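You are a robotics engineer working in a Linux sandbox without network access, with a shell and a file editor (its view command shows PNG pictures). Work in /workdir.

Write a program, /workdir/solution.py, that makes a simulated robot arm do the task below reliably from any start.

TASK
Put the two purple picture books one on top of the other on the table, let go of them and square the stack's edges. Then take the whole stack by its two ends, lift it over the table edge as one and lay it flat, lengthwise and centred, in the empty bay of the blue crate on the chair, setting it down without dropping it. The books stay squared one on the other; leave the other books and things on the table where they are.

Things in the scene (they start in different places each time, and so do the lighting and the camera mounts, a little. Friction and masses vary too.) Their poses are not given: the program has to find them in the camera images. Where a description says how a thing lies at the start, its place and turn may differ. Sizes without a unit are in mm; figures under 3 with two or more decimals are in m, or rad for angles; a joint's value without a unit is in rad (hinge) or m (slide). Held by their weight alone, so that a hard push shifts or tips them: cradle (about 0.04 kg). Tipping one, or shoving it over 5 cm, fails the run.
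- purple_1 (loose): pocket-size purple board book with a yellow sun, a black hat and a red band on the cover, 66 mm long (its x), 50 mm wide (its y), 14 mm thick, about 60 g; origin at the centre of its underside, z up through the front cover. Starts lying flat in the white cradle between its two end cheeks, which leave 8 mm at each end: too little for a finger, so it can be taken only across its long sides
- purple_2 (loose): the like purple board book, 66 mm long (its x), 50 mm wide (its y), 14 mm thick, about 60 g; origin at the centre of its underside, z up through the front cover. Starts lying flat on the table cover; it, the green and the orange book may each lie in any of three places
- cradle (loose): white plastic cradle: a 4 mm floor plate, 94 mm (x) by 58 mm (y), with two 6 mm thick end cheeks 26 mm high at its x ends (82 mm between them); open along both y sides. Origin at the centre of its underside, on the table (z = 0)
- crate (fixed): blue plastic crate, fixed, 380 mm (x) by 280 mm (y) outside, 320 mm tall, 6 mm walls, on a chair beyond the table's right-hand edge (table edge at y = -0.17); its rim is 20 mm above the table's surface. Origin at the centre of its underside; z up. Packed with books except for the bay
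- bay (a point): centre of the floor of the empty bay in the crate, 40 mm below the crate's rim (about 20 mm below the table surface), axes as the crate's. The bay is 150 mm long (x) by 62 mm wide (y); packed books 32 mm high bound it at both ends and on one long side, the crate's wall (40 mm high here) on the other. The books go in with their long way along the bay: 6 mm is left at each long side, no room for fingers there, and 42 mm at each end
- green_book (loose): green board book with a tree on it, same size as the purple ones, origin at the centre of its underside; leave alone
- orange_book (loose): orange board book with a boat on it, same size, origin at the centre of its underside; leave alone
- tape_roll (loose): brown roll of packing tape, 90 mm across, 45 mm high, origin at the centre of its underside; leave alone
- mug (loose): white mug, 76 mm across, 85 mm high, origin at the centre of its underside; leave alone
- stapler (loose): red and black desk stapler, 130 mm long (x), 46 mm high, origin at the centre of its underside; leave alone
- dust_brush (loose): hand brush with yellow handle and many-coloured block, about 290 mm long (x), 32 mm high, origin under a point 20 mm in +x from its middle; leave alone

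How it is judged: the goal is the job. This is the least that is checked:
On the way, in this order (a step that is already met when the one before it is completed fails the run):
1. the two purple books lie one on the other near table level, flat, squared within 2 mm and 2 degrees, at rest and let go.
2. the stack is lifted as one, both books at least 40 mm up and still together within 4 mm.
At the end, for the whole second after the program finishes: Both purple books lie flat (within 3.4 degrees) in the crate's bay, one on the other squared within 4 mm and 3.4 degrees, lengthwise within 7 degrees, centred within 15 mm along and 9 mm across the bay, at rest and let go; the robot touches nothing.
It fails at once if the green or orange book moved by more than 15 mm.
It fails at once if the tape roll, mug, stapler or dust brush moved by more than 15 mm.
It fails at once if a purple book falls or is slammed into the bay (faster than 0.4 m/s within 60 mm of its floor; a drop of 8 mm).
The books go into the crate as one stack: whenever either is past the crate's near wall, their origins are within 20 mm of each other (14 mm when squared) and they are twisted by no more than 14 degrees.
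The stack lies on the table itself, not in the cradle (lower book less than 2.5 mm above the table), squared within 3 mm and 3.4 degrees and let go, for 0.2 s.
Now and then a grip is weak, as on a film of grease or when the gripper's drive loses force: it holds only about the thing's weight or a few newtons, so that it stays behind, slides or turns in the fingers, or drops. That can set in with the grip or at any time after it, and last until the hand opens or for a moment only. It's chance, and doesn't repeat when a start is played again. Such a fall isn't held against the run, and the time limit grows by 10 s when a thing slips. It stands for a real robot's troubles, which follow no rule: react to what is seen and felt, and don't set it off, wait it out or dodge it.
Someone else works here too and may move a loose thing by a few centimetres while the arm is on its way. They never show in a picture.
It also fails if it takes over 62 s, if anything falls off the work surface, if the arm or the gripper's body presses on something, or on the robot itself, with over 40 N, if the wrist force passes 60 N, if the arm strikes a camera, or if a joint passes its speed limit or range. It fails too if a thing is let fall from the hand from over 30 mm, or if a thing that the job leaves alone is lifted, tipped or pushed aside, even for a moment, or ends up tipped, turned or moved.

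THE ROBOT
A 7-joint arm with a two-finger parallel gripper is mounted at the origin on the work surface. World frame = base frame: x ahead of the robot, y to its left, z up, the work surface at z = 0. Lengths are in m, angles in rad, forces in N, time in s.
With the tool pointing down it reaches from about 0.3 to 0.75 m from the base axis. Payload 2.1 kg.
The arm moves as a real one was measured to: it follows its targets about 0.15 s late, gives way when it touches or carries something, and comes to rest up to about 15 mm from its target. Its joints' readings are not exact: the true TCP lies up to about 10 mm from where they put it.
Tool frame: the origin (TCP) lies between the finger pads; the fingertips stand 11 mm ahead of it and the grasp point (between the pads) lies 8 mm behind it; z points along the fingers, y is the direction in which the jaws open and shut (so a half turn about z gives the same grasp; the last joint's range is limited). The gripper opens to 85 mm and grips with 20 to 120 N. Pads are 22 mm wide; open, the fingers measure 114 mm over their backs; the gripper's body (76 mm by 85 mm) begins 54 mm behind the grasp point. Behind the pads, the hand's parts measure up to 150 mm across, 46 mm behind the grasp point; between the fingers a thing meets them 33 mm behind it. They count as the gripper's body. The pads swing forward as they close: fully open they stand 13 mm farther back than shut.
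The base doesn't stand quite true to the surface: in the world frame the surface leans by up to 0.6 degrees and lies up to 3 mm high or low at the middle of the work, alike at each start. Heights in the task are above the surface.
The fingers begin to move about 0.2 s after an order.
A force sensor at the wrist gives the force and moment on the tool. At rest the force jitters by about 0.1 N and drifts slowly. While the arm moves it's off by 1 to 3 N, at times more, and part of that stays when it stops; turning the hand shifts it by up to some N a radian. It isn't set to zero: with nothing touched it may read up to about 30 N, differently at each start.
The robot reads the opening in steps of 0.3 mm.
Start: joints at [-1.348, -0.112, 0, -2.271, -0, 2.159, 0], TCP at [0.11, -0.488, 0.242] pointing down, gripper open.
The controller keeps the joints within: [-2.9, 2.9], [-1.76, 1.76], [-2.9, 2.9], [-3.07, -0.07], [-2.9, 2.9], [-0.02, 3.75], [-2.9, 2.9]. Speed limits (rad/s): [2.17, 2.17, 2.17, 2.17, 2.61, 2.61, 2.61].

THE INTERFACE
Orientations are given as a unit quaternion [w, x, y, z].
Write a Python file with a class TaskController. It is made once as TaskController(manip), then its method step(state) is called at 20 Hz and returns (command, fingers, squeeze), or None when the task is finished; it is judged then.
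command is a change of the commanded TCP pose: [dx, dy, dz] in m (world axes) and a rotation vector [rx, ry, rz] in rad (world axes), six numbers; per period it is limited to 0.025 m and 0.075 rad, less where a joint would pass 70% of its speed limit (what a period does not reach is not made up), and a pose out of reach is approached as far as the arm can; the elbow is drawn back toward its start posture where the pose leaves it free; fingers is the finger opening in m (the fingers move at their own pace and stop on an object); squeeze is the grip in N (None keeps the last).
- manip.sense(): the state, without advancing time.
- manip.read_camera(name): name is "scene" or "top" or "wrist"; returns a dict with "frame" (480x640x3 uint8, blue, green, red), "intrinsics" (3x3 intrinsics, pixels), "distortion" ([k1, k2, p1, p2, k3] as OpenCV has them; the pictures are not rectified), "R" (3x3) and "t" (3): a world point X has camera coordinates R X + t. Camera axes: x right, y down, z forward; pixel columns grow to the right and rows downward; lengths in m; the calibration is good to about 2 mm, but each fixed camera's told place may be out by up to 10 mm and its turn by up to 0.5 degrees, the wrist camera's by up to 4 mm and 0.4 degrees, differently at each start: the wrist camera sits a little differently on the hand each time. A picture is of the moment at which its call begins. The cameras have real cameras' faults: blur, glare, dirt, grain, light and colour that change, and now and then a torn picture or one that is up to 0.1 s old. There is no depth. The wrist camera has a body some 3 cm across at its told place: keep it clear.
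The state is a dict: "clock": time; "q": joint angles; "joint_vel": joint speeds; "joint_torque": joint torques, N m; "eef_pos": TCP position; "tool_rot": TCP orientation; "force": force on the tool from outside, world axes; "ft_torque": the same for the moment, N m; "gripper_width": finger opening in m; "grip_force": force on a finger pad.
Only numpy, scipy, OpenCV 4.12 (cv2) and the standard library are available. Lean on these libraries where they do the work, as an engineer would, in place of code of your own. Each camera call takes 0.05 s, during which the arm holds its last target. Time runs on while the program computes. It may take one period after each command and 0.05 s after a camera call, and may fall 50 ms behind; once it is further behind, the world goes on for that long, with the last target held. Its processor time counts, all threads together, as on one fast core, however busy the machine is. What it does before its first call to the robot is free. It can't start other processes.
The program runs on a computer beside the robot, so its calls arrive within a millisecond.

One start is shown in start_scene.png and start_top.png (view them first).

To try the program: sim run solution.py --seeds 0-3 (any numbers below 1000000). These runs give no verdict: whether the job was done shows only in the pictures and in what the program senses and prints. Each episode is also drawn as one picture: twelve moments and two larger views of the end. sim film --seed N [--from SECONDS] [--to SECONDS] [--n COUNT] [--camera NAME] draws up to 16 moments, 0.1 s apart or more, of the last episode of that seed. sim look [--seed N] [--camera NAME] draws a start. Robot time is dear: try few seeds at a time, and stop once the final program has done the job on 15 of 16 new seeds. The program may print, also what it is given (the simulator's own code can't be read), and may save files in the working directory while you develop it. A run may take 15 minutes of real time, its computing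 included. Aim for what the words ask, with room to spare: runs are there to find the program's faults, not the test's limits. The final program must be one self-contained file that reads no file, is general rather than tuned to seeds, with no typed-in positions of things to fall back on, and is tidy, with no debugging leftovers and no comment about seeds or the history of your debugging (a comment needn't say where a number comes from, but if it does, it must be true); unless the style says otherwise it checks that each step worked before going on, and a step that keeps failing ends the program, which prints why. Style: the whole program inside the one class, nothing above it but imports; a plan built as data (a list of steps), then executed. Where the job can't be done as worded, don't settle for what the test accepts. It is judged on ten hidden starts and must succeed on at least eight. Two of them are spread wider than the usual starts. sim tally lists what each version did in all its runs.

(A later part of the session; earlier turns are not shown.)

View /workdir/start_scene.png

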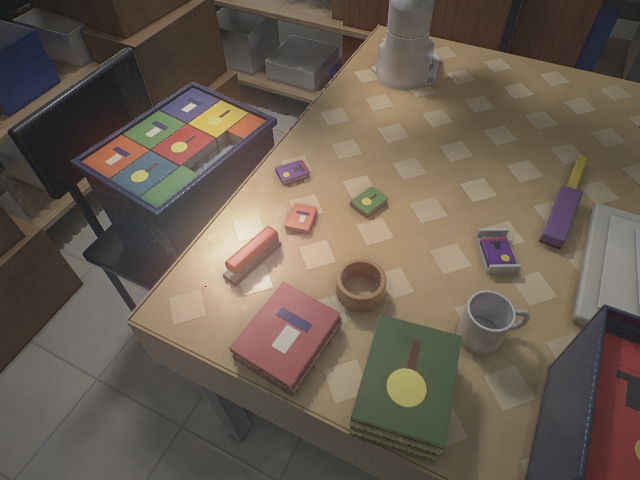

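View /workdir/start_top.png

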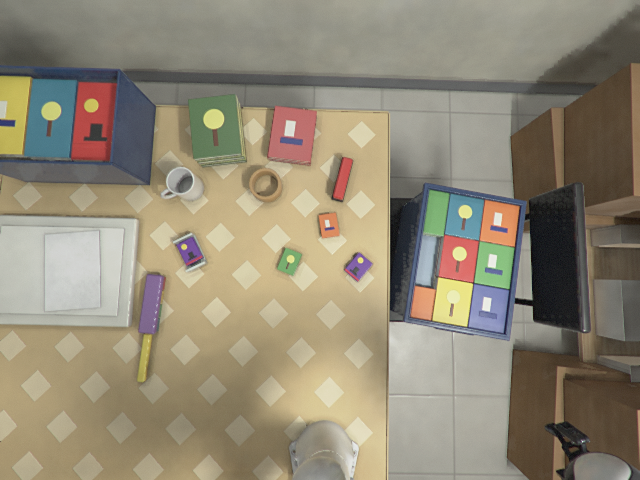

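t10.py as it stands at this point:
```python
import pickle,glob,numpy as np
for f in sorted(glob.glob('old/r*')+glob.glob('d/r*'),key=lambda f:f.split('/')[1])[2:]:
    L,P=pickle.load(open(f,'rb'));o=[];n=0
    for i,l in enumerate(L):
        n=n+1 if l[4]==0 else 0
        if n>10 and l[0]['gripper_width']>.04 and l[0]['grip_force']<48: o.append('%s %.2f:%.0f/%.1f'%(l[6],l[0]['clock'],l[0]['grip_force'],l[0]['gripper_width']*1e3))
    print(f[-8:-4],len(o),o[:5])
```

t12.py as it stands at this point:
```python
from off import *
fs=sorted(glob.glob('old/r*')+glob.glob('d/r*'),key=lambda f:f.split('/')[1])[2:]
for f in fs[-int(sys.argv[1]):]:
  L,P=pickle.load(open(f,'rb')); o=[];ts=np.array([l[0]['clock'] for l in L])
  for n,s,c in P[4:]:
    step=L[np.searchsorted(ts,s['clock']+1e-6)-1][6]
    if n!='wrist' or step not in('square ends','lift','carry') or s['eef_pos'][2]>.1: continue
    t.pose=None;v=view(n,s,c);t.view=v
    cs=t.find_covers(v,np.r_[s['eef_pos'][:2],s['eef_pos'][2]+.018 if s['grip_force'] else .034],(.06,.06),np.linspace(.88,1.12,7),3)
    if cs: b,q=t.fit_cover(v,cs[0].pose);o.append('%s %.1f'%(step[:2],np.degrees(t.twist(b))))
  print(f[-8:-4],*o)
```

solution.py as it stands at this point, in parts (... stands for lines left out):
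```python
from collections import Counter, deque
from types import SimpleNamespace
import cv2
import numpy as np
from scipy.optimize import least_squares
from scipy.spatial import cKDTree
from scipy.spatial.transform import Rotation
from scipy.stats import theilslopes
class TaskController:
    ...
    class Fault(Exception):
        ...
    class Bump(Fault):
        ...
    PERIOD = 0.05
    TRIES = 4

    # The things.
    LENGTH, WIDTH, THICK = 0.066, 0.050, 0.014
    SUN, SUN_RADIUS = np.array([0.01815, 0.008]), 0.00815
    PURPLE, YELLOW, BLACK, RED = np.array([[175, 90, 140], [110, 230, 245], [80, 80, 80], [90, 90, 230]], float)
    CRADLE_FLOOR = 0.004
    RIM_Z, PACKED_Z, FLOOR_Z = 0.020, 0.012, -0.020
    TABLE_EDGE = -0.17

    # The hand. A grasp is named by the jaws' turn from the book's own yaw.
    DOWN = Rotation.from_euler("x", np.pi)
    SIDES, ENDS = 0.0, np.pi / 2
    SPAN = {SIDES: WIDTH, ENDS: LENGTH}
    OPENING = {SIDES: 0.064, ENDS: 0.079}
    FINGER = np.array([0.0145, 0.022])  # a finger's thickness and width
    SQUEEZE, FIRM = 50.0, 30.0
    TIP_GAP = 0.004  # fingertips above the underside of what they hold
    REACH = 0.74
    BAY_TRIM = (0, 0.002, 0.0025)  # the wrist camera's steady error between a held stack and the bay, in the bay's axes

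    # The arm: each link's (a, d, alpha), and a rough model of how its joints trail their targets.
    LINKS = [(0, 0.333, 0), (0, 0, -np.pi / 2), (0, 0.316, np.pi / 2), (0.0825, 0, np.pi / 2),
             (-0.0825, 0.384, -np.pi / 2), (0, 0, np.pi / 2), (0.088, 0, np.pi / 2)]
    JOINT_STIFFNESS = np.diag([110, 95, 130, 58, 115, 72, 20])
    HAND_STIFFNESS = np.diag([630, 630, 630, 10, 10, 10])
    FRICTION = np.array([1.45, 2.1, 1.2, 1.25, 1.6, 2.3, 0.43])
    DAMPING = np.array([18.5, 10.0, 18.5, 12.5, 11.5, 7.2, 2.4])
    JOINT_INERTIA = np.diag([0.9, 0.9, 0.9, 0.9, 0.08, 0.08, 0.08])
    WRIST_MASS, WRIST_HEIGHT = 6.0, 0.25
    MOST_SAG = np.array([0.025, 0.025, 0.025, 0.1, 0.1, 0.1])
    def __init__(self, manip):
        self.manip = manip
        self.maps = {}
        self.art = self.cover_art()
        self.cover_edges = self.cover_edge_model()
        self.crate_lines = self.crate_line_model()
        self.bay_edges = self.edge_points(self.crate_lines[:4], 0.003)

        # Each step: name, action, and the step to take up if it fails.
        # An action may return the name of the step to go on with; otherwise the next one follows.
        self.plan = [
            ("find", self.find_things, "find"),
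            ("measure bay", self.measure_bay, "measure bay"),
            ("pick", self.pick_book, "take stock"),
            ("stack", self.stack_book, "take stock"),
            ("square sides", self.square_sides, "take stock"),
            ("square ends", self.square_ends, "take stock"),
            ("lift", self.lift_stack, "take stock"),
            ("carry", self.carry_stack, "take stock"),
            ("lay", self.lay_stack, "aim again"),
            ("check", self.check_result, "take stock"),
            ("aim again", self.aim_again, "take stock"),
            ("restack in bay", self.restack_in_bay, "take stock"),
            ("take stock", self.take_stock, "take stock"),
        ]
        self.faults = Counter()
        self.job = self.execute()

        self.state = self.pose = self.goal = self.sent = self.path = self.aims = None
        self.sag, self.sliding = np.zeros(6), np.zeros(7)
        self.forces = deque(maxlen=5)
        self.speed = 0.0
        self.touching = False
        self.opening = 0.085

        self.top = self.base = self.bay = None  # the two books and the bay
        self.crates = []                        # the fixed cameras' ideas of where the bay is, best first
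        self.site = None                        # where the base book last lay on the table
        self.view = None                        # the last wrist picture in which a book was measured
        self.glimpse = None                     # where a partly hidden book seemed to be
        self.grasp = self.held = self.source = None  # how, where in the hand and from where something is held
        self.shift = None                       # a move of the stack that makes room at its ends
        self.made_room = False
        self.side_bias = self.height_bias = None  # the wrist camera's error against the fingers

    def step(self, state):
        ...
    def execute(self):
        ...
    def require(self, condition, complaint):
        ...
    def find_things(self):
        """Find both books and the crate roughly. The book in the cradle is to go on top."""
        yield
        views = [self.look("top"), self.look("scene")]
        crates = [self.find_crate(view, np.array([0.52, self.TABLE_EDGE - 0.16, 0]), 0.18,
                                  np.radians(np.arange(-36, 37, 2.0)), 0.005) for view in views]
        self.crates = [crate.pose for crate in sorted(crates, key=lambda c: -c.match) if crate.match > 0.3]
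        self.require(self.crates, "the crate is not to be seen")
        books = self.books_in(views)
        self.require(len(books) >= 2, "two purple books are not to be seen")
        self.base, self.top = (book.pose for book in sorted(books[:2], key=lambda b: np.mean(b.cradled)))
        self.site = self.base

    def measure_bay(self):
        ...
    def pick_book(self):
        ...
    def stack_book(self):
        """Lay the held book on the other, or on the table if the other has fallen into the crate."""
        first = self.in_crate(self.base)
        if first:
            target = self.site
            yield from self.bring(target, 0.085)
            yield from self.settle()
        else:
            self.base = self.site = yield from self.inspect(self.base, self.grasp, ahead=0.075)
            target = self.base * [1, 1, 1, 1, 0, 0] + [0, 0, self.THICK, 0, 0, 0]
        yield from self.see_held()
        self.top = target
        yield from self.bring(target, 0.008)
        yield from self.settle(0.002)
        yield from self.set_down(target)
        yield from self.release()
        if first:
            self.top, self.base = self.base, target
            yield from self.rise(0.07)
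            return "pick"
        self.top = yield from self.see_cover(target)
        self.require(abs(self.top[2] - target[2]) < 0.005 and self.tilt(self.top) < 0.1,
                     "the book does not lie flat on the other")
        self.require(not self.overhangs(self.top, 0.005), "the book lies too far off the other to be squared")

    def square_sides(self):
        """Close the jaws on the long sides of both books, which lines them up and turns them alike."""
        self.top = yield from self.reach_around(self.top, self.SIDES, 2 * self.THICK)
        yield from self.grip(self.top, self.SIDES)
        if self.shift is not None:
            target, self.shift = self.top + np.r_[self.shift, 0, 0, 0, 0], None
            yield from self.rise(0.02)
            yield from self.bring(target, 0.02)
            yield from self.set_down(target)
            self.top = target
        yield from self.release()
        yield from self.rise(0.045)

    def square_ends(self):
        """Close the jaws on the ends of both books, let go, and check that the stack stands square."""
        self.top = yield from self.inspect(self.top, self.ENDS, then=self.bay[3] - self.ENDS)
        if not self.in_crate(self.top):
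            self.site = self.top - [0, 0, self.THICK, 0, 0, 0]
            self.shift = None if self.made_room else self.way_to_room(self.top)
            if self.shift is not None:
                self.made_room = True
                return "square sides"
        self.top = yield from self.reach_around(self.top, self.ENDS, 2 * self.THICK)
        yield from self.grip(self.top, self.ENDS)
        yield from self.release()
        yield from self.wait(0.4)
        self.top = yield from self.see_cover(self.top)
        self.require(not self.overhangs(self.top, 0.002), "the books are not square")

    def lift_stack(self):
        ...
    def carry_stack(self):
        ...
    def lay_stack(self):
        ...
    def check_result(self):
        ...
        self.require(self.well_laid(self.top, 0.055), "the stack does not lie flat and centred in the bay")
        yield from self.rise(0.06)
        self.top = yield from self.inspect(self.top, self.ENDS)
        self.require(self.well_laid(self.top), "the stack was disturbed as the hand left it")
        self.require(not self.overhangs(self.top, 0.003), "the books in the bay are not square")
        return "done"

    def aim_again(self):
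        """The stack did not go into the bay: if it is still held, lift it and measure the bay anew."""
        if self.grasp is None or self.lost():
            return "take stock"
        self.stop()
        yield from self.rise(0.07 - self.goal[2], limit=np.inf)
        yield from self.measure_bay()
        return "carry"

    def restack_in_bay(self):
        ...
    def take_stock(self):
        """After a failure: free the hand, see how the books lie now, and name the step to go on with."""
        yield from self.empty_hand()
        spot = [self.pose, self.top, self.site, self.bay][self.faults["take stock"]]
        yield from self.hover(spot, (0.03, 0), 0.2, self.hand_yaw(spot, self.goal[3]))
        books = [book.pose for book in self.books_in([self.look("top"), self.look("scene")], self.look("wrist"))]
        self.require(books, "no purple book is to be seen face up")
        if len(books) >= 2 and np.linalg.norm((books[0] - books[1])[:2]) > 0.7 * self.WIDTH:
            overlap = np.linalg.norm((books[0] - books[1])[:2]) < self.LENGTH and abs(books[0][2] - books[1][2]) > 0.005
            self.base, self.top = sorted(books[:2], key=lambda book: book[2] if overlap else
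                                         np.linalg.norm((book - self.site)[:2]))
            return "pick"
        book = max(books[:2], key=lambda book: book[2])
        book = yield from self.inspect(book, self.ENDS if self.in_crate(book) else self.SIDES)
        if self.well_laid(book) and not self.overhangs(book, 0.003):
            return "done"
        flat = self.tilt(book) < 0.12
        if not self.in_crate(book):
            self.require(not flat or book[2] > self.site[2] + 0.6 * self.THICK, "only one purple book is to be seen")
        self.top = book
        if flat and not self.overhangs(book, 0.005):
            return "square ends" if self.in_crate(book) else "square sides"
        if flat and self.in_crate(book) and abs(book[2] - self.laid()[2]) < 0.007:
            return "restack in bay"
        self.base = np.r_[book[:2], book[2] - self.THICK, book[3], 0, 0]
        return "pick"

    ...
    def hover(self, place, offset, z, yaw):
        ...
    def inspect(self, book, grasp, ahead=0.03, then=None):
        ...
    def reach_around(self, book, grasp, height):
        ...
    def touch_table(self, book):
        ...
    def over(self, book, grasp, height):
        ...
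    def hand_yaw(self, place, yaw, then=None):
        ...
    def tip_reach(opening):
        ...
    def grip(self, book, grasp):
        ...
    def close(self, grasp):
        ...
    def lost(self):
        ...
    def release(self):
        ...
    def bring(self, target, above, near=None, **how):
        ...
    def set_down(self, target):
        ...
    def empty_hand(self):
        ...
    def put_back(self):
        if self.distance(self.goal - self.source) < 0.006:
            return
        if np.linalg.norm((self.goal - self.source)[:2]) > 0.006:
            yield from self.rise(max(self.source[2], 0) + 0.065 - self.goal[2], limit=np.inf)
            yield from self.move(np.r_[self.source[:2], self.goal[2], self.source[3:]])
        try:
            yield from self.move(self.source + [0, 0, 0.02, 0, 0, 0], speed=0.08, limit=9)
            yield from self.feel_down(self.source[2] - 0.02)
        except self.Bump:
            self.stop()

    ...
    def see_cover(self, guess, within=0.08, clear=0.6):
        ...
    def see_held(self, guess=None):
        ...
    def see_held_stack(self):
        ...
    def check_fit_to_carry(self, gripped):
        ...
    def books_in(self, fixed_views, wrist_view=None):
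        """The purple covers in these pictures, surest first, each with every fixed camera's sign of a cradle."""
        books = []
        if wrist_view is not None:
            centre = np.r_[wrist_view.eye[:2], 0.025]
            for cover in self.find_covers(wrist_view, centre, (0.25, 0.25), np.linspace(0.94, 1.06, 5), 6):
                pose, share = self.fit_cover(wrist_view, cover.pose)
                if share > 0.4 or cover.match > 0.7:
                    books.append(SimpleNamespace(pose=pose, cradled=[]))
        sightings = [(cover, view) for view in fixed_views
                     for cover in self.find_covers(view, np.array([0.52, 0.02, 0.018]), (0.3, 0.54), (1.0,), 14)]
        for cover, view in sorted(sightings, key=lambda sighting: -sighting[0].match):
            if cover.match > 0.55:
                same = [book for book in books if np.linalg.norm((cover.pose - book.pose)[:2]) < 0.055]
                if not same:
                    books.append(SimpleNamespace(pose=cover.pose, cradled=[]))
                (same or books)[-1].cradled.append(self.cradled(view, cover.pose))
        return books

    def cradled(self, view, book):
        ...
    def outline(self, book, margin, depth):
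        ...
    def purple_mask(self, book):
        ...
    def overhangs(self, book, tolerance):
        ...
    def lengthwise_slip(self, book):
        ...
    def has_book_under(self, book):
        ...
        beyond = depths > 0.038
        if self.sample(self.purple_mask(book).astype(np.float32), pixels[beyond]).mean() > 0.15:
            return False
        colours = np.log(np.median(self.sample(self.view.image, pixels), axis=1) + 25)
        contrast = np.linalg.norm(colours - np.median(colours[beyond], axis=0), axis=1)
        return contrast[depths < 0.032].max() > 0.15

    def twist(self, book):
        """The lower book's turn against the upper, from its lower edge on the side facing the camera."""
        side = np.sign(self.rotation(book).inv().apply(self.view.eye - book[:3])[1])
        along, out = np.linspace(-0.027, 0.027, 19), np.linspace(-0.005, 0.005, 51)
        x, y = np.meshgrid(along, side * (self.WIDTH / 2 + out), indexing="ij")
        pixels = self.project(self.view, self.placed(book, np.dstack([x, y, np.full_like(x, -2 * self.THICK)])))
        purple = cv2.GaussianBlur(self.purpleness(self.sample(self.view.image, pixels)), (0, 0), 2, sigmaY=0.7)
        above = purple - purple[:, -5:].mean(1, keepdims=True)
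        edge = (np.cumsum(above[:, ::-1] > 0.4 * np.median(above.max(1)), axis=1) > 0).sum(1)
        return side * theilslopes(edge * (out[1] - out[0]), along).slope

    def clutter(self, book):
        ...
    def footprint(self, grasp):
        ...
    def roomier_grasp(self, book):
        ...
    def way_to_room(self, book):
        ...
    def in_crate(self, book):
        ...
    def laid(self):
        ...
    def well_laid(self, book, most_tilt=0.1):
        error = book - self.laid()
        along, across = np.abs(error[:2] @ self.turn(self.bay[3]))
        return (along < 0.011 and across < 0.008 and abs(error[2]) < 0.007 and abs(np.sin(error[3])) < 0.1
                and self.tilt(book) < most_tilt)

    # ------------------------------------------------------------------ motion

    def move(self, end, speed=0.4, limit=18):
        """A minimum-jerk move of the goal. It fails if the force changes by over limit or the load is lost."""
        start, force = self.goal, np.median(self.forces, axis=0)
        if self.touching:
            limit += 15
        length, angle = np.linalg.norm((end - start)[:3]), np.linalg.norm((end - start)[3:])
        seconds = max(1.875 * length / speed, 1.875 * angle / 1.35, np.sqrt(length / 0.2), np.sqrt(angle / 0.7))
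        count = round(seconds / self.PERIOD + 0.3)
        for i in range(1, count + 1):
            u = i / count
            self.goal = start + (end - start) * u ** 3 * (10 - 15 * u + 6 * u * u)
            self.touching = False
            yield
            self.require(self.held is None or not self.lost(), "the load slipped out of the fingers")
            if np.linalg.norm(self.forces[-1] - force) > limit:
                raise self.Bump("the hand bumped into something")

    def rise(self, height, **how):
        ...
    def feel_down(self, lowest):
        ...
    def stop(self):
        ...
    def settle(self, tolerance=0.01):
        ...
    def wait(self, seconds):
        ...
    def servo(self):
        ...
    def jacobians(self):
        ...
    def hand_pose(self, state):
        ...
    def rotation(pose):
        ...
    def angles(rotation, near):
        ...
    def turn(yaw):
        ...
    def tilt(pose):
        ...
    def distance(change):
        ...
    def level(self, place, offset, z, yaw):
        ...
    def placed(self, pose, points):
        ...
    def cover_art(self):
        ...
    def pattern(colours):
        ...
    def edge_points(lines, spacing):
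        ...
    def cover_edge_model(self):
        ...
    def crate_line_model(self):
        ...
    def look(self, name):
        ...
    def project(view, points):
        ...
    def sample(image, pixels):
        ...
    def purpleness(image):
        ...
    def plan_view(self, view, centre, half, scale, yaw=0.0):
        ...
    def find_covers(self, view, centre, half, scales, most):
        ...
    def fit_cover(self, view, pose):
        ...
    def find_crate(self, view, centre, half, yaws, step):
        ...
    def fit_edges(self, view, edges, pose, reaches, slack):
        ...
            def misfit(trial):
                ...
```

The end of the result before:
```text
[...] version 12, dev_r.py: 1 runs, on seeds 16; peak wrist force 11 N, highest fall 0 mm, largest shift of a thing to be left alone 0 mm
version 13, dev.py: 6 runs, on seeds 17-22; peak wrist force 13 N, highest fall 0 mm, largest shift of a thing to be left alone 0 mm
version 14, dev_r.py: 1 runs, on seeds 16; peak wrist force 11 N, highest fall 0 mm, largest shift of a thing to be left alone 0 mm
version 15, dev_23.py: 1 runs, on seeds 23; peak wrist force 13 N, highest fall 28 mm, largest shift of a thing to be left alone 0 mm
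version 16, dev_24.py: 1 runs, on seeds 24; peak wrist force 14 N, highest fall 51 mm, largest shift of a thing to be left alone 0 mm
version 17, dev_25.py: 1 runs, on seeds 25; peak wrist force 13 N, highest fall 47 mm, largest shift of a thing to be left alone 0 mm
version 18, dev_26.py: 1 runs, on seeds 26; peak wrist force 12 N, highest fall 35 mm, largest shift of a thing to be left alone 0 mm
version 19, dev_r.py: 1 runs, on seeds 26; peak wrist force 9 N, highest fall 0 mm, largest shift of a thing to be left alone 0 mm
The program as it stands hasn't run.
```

```bash
cd /workdir && cat inj.txt; sed -e "s/or s\['eef_pos'\]\[2\]>.1: continue/or s['eef_pos'][2]>.14 or s['grip_force']: continue/" -e "s/('square ends','lift','carry')/('square ends',)/" -e "s/step\[:2\]/'z%.0f'%(1e3*s['eef_pos'][2])/" t12.py > t13.py; python3 t13.py 30; python3 t10.py | tail -20
```

```text

Logged = TaskController
class TaskController(Logged):
    t0 = None; fired = False
    def step(s, st):
        r = super().step(st)
        if r is None: return r
        if s.now == STEP and s.held is not None and s.t0 is None: s.t0 = st['clock']
        if s.t0 is not None and DELAY <= st['clock'] - s.t0 < DELAY + DUR and s.grasp is not None:
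            if not s.fired: s.ev.append('<<drop %.1f>>' % st['clock']); s.fired = True
            return r[0], s.SPAN[s.grasp] + GAP, r[2]
        return r
2779 z123 0.0 z48 -0.2
0759 z123 0.8 z49 0.8
2609 z125 0.0 z51 0.0
3886 z123 0.0 z50 0.0
4310 z125 0.0 z52 1.0
6688 z119 -0.3 z42 0.0
7978 z120 0.0 z44 -0.2
4178 z119 0.0 z46 0.0
1458 z124 0.3 z47 0.0
6213 z123 0.0 z51 0.0
5271 z124 0.0 z50 0.0
8730 z125 0.3 z48 -0.0
6456 z125 -0.3 z48 -0.3 z126 -4.4 z52 -5.3
6820 z123 -0.0 z50 -0.0 z124 -0.0 z50 0.3
9427 z123 -0.0 z50 -0.0
3538 z124 -0.0 z51 -0.0 z125 -0.0 z51 -0.0 z106 0.5 z34 -1.0
9059
1839 z124 0.5 z51 0.8
3222 z122 0.0 z49 0.0
4020 z125 0.0 z50 0.0
1771 z126 0.4 z52 -0.0
4311 z125 0.0 z51 0.0
4338 z123 0.0 z49 0.0
0518 z121 0.0 z48 1.0
4240 z124 0.0 z50 0.0
7481 z126 -0.0 z48 -0.0 z125 -4.8 z53 -5.6
4445
8867 z125 -0.4 z46 0.0 z124 -2.5 z48 -3.8
3359 z122 0.0 z48 0.0 z122 3.8 z49 2.9 z122 -0.0 z49 -0.4
2935 z122 0.0 z48 -0.6
5271 0 []
8730 7 ['stack 11.08:0/51.8', 'stack 11.13:0/52.1', 'stack 11.18:0/52.1', 'stack 11.23:0/52.1', 'stack 11.28:0/52.1']
6456 10 ['carry 25.73:0/68.0', 'carry 25.77:0/68.0', 'carry 25.82:0/68.0', 'carry 25.88:0/68.0', 'carry 25.93:0/68.0']
6820 8 ['lay 28.06:0/68.0', 'lay 28.11:0/68.0', 'lay 28.16:0/68.0', 'lay 28.21:0/68.0', 'lay 28.26:0/68.0']
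9427 8 ['lay 27.52:0/68.0', 'lay 27.57:0/68.0', 'lay 27.62:0/68.0', 'lay 27.67:0/68.0', 'lay 27.72:0/68.0']
3538 12 ['lift 23.41:0/68.0', 'lift 23.46:0/68.0', 'lift 23.51:0/68.0', 'lift 23.56:0/68.0', 'lift 23.61:0/68.0']
9059 80 ['stack 11.40:44/49.0', 'stack 11.45:13/49.5', 'stack 11.50:12/49.5', 'stack 11.55:12/49.5', 'stack 11.60:12/49.8']
1839 0 []
3222 0 []
4020 0 []
1771 0 []
4311 0 []
4338 0 []
0518 0 []
4240 0 []
7481 9 ['pick 10.47:0/51.8', 'pick 10.52:0/52.1', 'pick 10.57:0/52.1', 'pick 10.62:0/52.1', 'pick 10.67:0/52.1']
4445 6 ['stack 11.79:0/51.0', 'stack 11.84:0/51.0', 'stack 11.89:0/51.0', 'stack 11.94:0/51.0', 'stack 11.99:0/51.0']
8867 12 ['stack 11.38:18/49.5', 'stack 11.43:8/49.8', 'stack 11.47:6/49.8', 'stack 11.53:6/49.8', 'carry 24.82:0/66.8']
3359 123 ['lift 23.31:0/66.2', 'lift 23.36:0/66.5', 'lift 23.41:0/60.5', 'lift 23.46:0/53.3', 'lift 23.51:0/45.8']
2935 225 ['pick 9.76:22/49.5', 'pick 9.81:22/49.5', 'pick 9.86:23/49.5', 'pick 9.96:22/49.5', 'pick 10.01:22/49.5']
```

```bash
cd /workdir && cp solution.py old/sol_v19.py && python3 - <<'E'
s=open('solution.py').read()
def rep(a,b):
    global s
    assert s.count(a)==1,a
    s=s.replace(a,b)
rep('''            ("lift", self.lift_stack, "take stock"),
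            ("carry", self.carry_stack, "take stock"),
            ("lay", self.lay_stack, "aim again"),
            ("check", self.check_result, "take stock"),
''','''            ("check square", self.check_square, "take stock"),
            ("lift", self.lift_stack, "grip again"),
            ("carry", self.carry_stack, "grip again"),
            ("lay", self.lay_stack, "aim again"),
            ("check result", self.check_result, "take stock"),
            ("grip again", self.grip_again, "take stock"),
''')
rep('''which lines them up and turns them alike."""''','''which lines those sides up."""''')
rep('''"""Close the jaws on the ends of both books, let go, and check that the stack stands square."""''','''"""Close the jaws on the ends of both books, first making room there if need be, and let go."""''')
rep('''        yield from self.release()
        yield from self.wait(0.4)
        self.top = yield from self.see_cover(self.top)
        self.require(not self.overhangs(self.top, 0.002), "the books are not square")

    def lift_stack(self):
        yield from self.grip(self.top, self.ENDS)
        gripped = self.held
        yield from self.rise(0.062)
''','''        yield from self.release()

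    def check_square(self):
        """Let the stack come to rest between the open fingers; it is not square if two pictures say so."""
        yield from self.wait(0.4)
        for _ in range(2):
            self.top = yield from self.see_cover(self.top)
            if not self.overhangs(self.top, 0.002) and not self.twisted(self.top, 0.028):
                return
        raise self.Fault("the books are not square")

    def lift_stack(self):
        yield from self.grip(self.top, self.ENDS)
        gripped = self.held
        yield from self.rise(0.062, speed=0.12, least_grip=self.FIRM)
''')
rep('''    def aim_again(self):''','''    def grip_again(self):
        """The stack was not fit to carry: put it back, let go, and get the fingers around it anew."""
        if self.grasp is None or self.lost():
            return "take stock"
        self.stop()
        yield from self.put_back()
        yield from self.release()
        book = yield from self.see_cover(self.top)
        self.require(self.distance(book * [1, 1, 1, 0, 1, 1] - self.top * [1, 1, 1, 0, 1, 1]) < 0.008,
                     "the upper book is not back where it was")
        self.top = yield from self.reach_around(book, self.ENDS, 2 * self.THICK)
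        return "check square"

    def aim_again(self):''')
rep('''        book = yield from self.inspect(book, self.ENDS if self.in_crate(book) else self.SIDES)
''','''        book = yield from self.inspect(book, self.ENDS)
''')
rep('''        if flat and not self.overhangs(book, 0.005):
''','''        if flat and not self.overhangs(book, 0.005) and not self.twisted(book, 0.017):
''')
rep('''        if self.distance(self.goal - self.source) < 0.006:
            return
''','''        if self.distance(self.goal - self.source) < 0.001:
            return
''')
rep('''            yield from self.move(self.source + [0, 0, 0.02, 0, 0, 0], speed=0.08, limit=9)
''','''            above = min(self.goal[2] - self.source[2], 0.02)
            yield from self.move(self.source + [0, 0, above, 0, 0, 0], speed=0.08, limit=9)
            yield from self.settle()
''')
rep('''    def twist(self, book):
        """The lower book's turn against the upper, from its lower edge on the side facing the camera."""
''','''    def twisted(self, book, most):
        """Whether the lower book is turned against the upper, which friction keeps the jaws from putting right.

        It is told from the lower edge on the side facing the camera; in the crate that edge is not clear.
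        """
        if self.in_crate(book):
            return False
''')
rep('''        return side * theilslopes(edge * (out[1] - out[0]), along).slope''','''        return abs(theilslopes(edge * (out[1] - out[0]), along).slope) > most''')
rep('''    def move(self, end, speed=0.4, limit=18):
        """A minimum-jerk move of the goal. It fails if the force changes by over limit or the load is lost."""''','''    def move(self, end, speed=0.4, limit=18, least_grip=-np.inf):
        """A minimum-jerk move of the goal. It fails if the force changes by over limit or the grip gives way."""''')
rep('''            if np.linalg.norm(self.forces[-1] - force) > limit:''','''            self.require(self.state["grip_force"] > least_grip, "the grip has gone weak")
            if np.linalg.norm(self.forces[-1] - force) > limit:''')
open('solution.py','w').write(s)
E
cat > inj2.txt <<'E'
Logged = TaskController
class TaskController(Logged):
    n = 0; k = 0
    def see_held(s, guess=None):
        b = yield from super().see_held(guess)
        if s.now == 'stack' and s.n == 0 and TW:
            s.n = 1; s.held = s.held + [0.002, 0, 0, TW, 0, 0]
        return b
    def step(s, st):
        if s.now == 'lift' and s.held is not None and s.k < 1000:
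            s.k += 1
            if s.k > WK: st = dict(st, grip_force=8.0); s.k = 1000
        return super().step(st)
E
(cat solution.py wrap.txt; echo "TW=0.07;WK=4"; cat inj2.txt) > dev_r.py; sim run dev_r.py --seeds 27
```

```text
seed 27: stopped at 62.00 s: out of time (62.0 s, 0.24 s of it while the program computed)
  peaks (forces smoothed over 0.04 s; joint_speed as a share of its limit): {'wrist_N': 12.68, 'joint_speed': 0.69}; upsets: ['purple_2 was moved 32 mm at 3.9 s']
  printed:
    32.2 s: step 'check square' failed: the books are not square
    53.8 s: step 'lift' failed: the grip has gone weak
    find@0.0 measure bay@0.1 pick@2.7 [w48.4 [-0.4  2.5 -1.9  2.6 -0.   0. ]] stack@10.3 [down True [ 0.7  0.1 -0.7]] square sides@15.1 [w49.2 [-3.7  2.2 13.7  1.  -0.  -0. ]] square ends@17.1 square sides@19.5 [w49.2 [-2.4  2.2 14.3 -2.1 -0.  -0. ]] [down True [ 0.1  1.1 -0.6]] square ends@26.7 [w65.1 [   0.9    2.1   17.7 1557.7   -0.     0. ]] check square@31.8 take stock@32.2 [FINAL [-49.3 391.5  15.8 103.4 -14.6 -12.2]] pick@35.0 [w48.7 [ 2.3  2.5  0.7  7.2 -0.   0. ]] stack@40.6 [down True [ 0.4 -0.2 -1.1]] square sides@44.3 [w49.2 [ 0.5  2.3 14.   2.3 -0.   0. ]] square ends@46.8 [w65.1 [   0.2    2.1   18.2 1568.    -0.     0. ]] check square@52.5 lift@52.9 [w65.1 [   0.8    2.1   16.7 1567.6   -0.     0. ]] grip again@53.8 check square@55.3 lift@55.7 [w65.1 [  -0.1    2.    18.8 1568.8   -0.     0. ]] carry@57.5 lay@59.9
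    bias 0.002472524594025462 0.0005871258795482927 minshare 0.73 d/r1799218036340229421.pkl
seed 27 drawn, picture: /workdir/pics/film_35_27.png
1 run
```

View /workdir/pics/film_35_27.png

```bash
cd /workdir && cat sheet.py; python3 - <<'E'
import pickle
L,P=pickle.load(open('d/r1799218036340229421.pkl','rb'))
print([(i,n,round(s['clock'],1)) for i,(n,s,c) in enumerate(P)])
E
```

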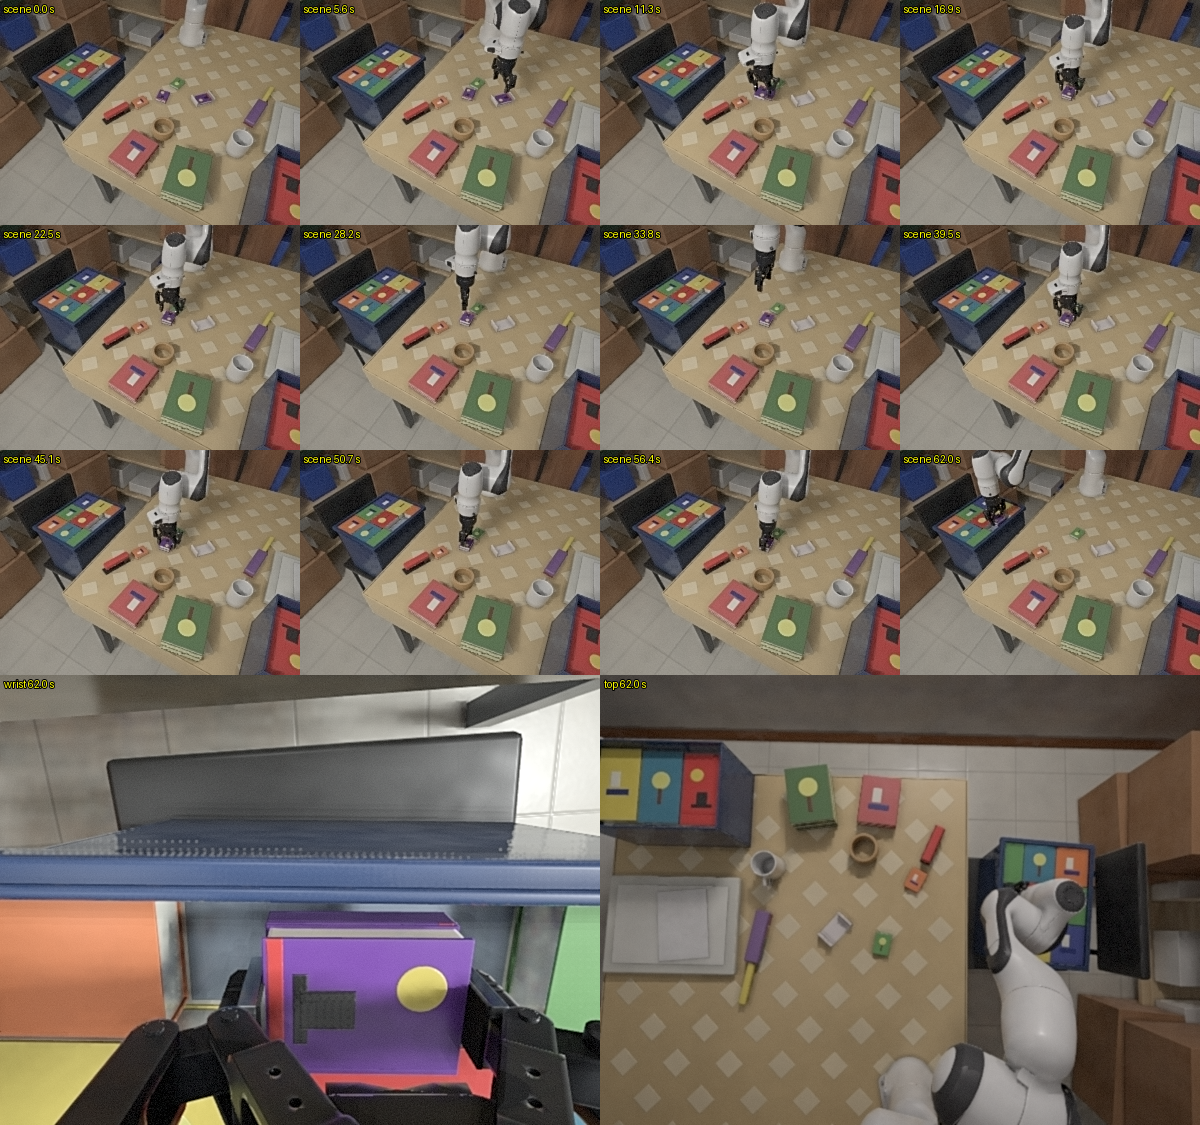

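```text
import sys,pickle,cv2,numpy as np
I=[]
for f in sys.argv[2:]:
    L,P=pickle.load(open(f,'rb'))
    for n,st,c in P:
        if n=='wrist':
            im=c['frame'].copy(); cv2.putText(im,'%.2f'%st['clock'],(5,25),0,.8,(0,0,255),2); I.append(im)
I=eval('I'+sys.argv[1])
k=3 if len(I)<=9 else 4
while len(I)%k: I.append(I[0]*0)
m=np.vstack([np.hstack(I[i:i+k]) for i in range(0,len(I),k)])
if k==4: m=cv2.resize(m,None,fx=.78,fy=.78,interpolation=cv2.INTER_AREA)
cv2.imwrite('m.png',m)
[(0, 'top', 0.1), (1, 'scene', 0.1), (2, 'wrist', 2.6), (3, 'wrist', 2.7), (4, 'wrist', 5.6), (5, 'wrist', 7.0), (6, 'wrist', 9.6), (7, 'wrist', 11.6), (8, 'wrist', 11.7), (9, 'wrist', 11.8), (10, 'wrist', 12.9), (11, 'wrist', 12.9), (12, 'wrist', 15.1), (13, 'wrist', 16.2), (14, 'wrist', 19.5), (15, 'wrist', 21.8), (16, 'wrist', 22.8), (17, 'wrist', 24.3), (18, 'wrist', 29.0), (19, 'wrist', 29.9), (20, 'wrist', 31.5), (21, 'wrist', 32.2), (22, 'wrist', 32.3), (23, 'top', 33.8), (24, 'scene', 33.9), (25, 'wrist', 33.9), (26, 'wrist', 35.0), (27, 'wrist', 37.3), (28, 'wrist', 38.2), (29, 'wrist', 39.9), (30, 'wrist', 41.6), (31, 'wrist', 41.7), (32, 'wrist', 44.3), (33, 'wrist', 46.0), (34, 'wrist', 49.6), (35, 'wrist', 50.6), (36, 'wrist', 52.2), (37, 'wrist', 52.9), (38, 'wrist', 53.5), (39, 'wrist', 55.0), (40, 'wrist', 55.7), (41, 'wrist', 56.2), (42, 'wrist', 57.5), (43, 'wrist', 58.7), (44, 'wrist', 59.9)]
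```

```bash
cd /workdir && python3 - <<'E'
s=open('solution.py').read()
def rep(a,b):
    global s
    assert s.count(a)==1,a
    s=s.replace(a,b)
rep('''        self.require(self.distance(book * [1, 1, 1, 0, 1, 1] - self.top * [1, 1, 1, 0, 1, 1]) < 0.008,
                     "the upper book is not back where it was")
''','''        self.require(np.linalg.norm((book - self.top)[:3]) < 0.008 and self.tilt(book) < 0.1,
                     "the upper book is not back where it was")
''')
rep('''    TABLE_EDGE = -0.17
''','''    TABLE_EDGE = -0.17

    # The areas searched in the fixed cameras' pictures: centre and half size.
    BOOK_AREA = np.array([0.52, 0.02, 0.018]), (0.3, 0.54)
    CRATE_AREA = np.array([0.52, TABLE_EDGE - 0.16, 0]), 0.18
''')
rep('''        crates = [self.find_crate(view, np.array([0.52, self.TABLE_EDGE - 0.16, 0]), 0.18,
                                  np.radians(np.arange(-36, 37, 2.0)), 0.005) for view in views]
''','''        yaws = np.radians(np.arange(-36, 37, 2.0))
        crates = [self.find_crate(view, *self.CRATE_AREA, yaws, 0.005) for view in views]
''')
rep('''self.find_covers(view, np.array([0.52, 0.02, 0.018]), (0.3, 0.54), (1.0,), 14)]''','''self.find_covers(view, *self.BOOK_AREA, (1.0,), 14)]''')
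rep('''# the wrist camera's steady error between a held stack and the bay, in the bay's axes''','''# a fixed correction of the aim into the bay, in the bay's axes''')
open('solution.py','w').write(s)
E
awk 'length>120{print FILENAME": "FNR}' solution.py; python3 -m pyflakes solution.py 2>&1 | head; for m in $(grep -oP '^    def \K\w+' solution.py) $(grep -oP '^    \K[A-Z_]+(?= =|,)' solution.py); do c=$(grep -c "\b$m\b" solution.py); [ $c -lt 2 ] && echo unused $m; done; sim run solution.py --seeds 100-103
```

```text
unused __init__
seed 100: ran (33.36 s, 0.21 s of it while the program computed)
  peaks (forces smoothed over 0.04 s; joint_speed as a share of its limit): {'wrist_N': 11.6, 'joint_speed': 0.5}
  printed:
    32.0 s: the stack lies in the bay.
seed 101: ran (33.72 s, 0.23 s of it while the program computed)
  peaks (forces smoothed over 0.04 s; joint_speed as a share of its limit): {'wrist_N': 10.43, 'joint_speed': 0.48}
  printed:
    32.4 s: the stack lies in the bay.
seed 102: ran (33.51 s, 0.21 s of it while the program computed)
  peaks (forces smoothed over 0.04 s; joint_speed as a share of its limit): {'wrist_N': 9.57, 'joint_speed': 0.49}; upsets: ['purple_2 was moved 26 mm at 3.8 s']
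  printed:
    32.2 s: the stack lies in the bay.
seed 103: ran (32.02 s, 0.22 s of it while the program computed)
  peaks (forces smoothed over 0.04 s; joint_speed as a share of its limit): {'wrist_N': 11.91, 'joint_speed': 0.61}; upsets: ['purple_2 was moved 18 mm at 3.9 s']
  printed:
    30.7 s: the stack lies in the bay.
seed 100 drawn, picture: /workdir/pics/film_39_100.png
seed 101 drawn, picture: /workdir/pics/film_39_101.png
seed 102 drawn, picture: /workdir/pics/film_39_102.png
seed 103 drawn, picture: /workdir/pics/film_39_103.png
4 run
```

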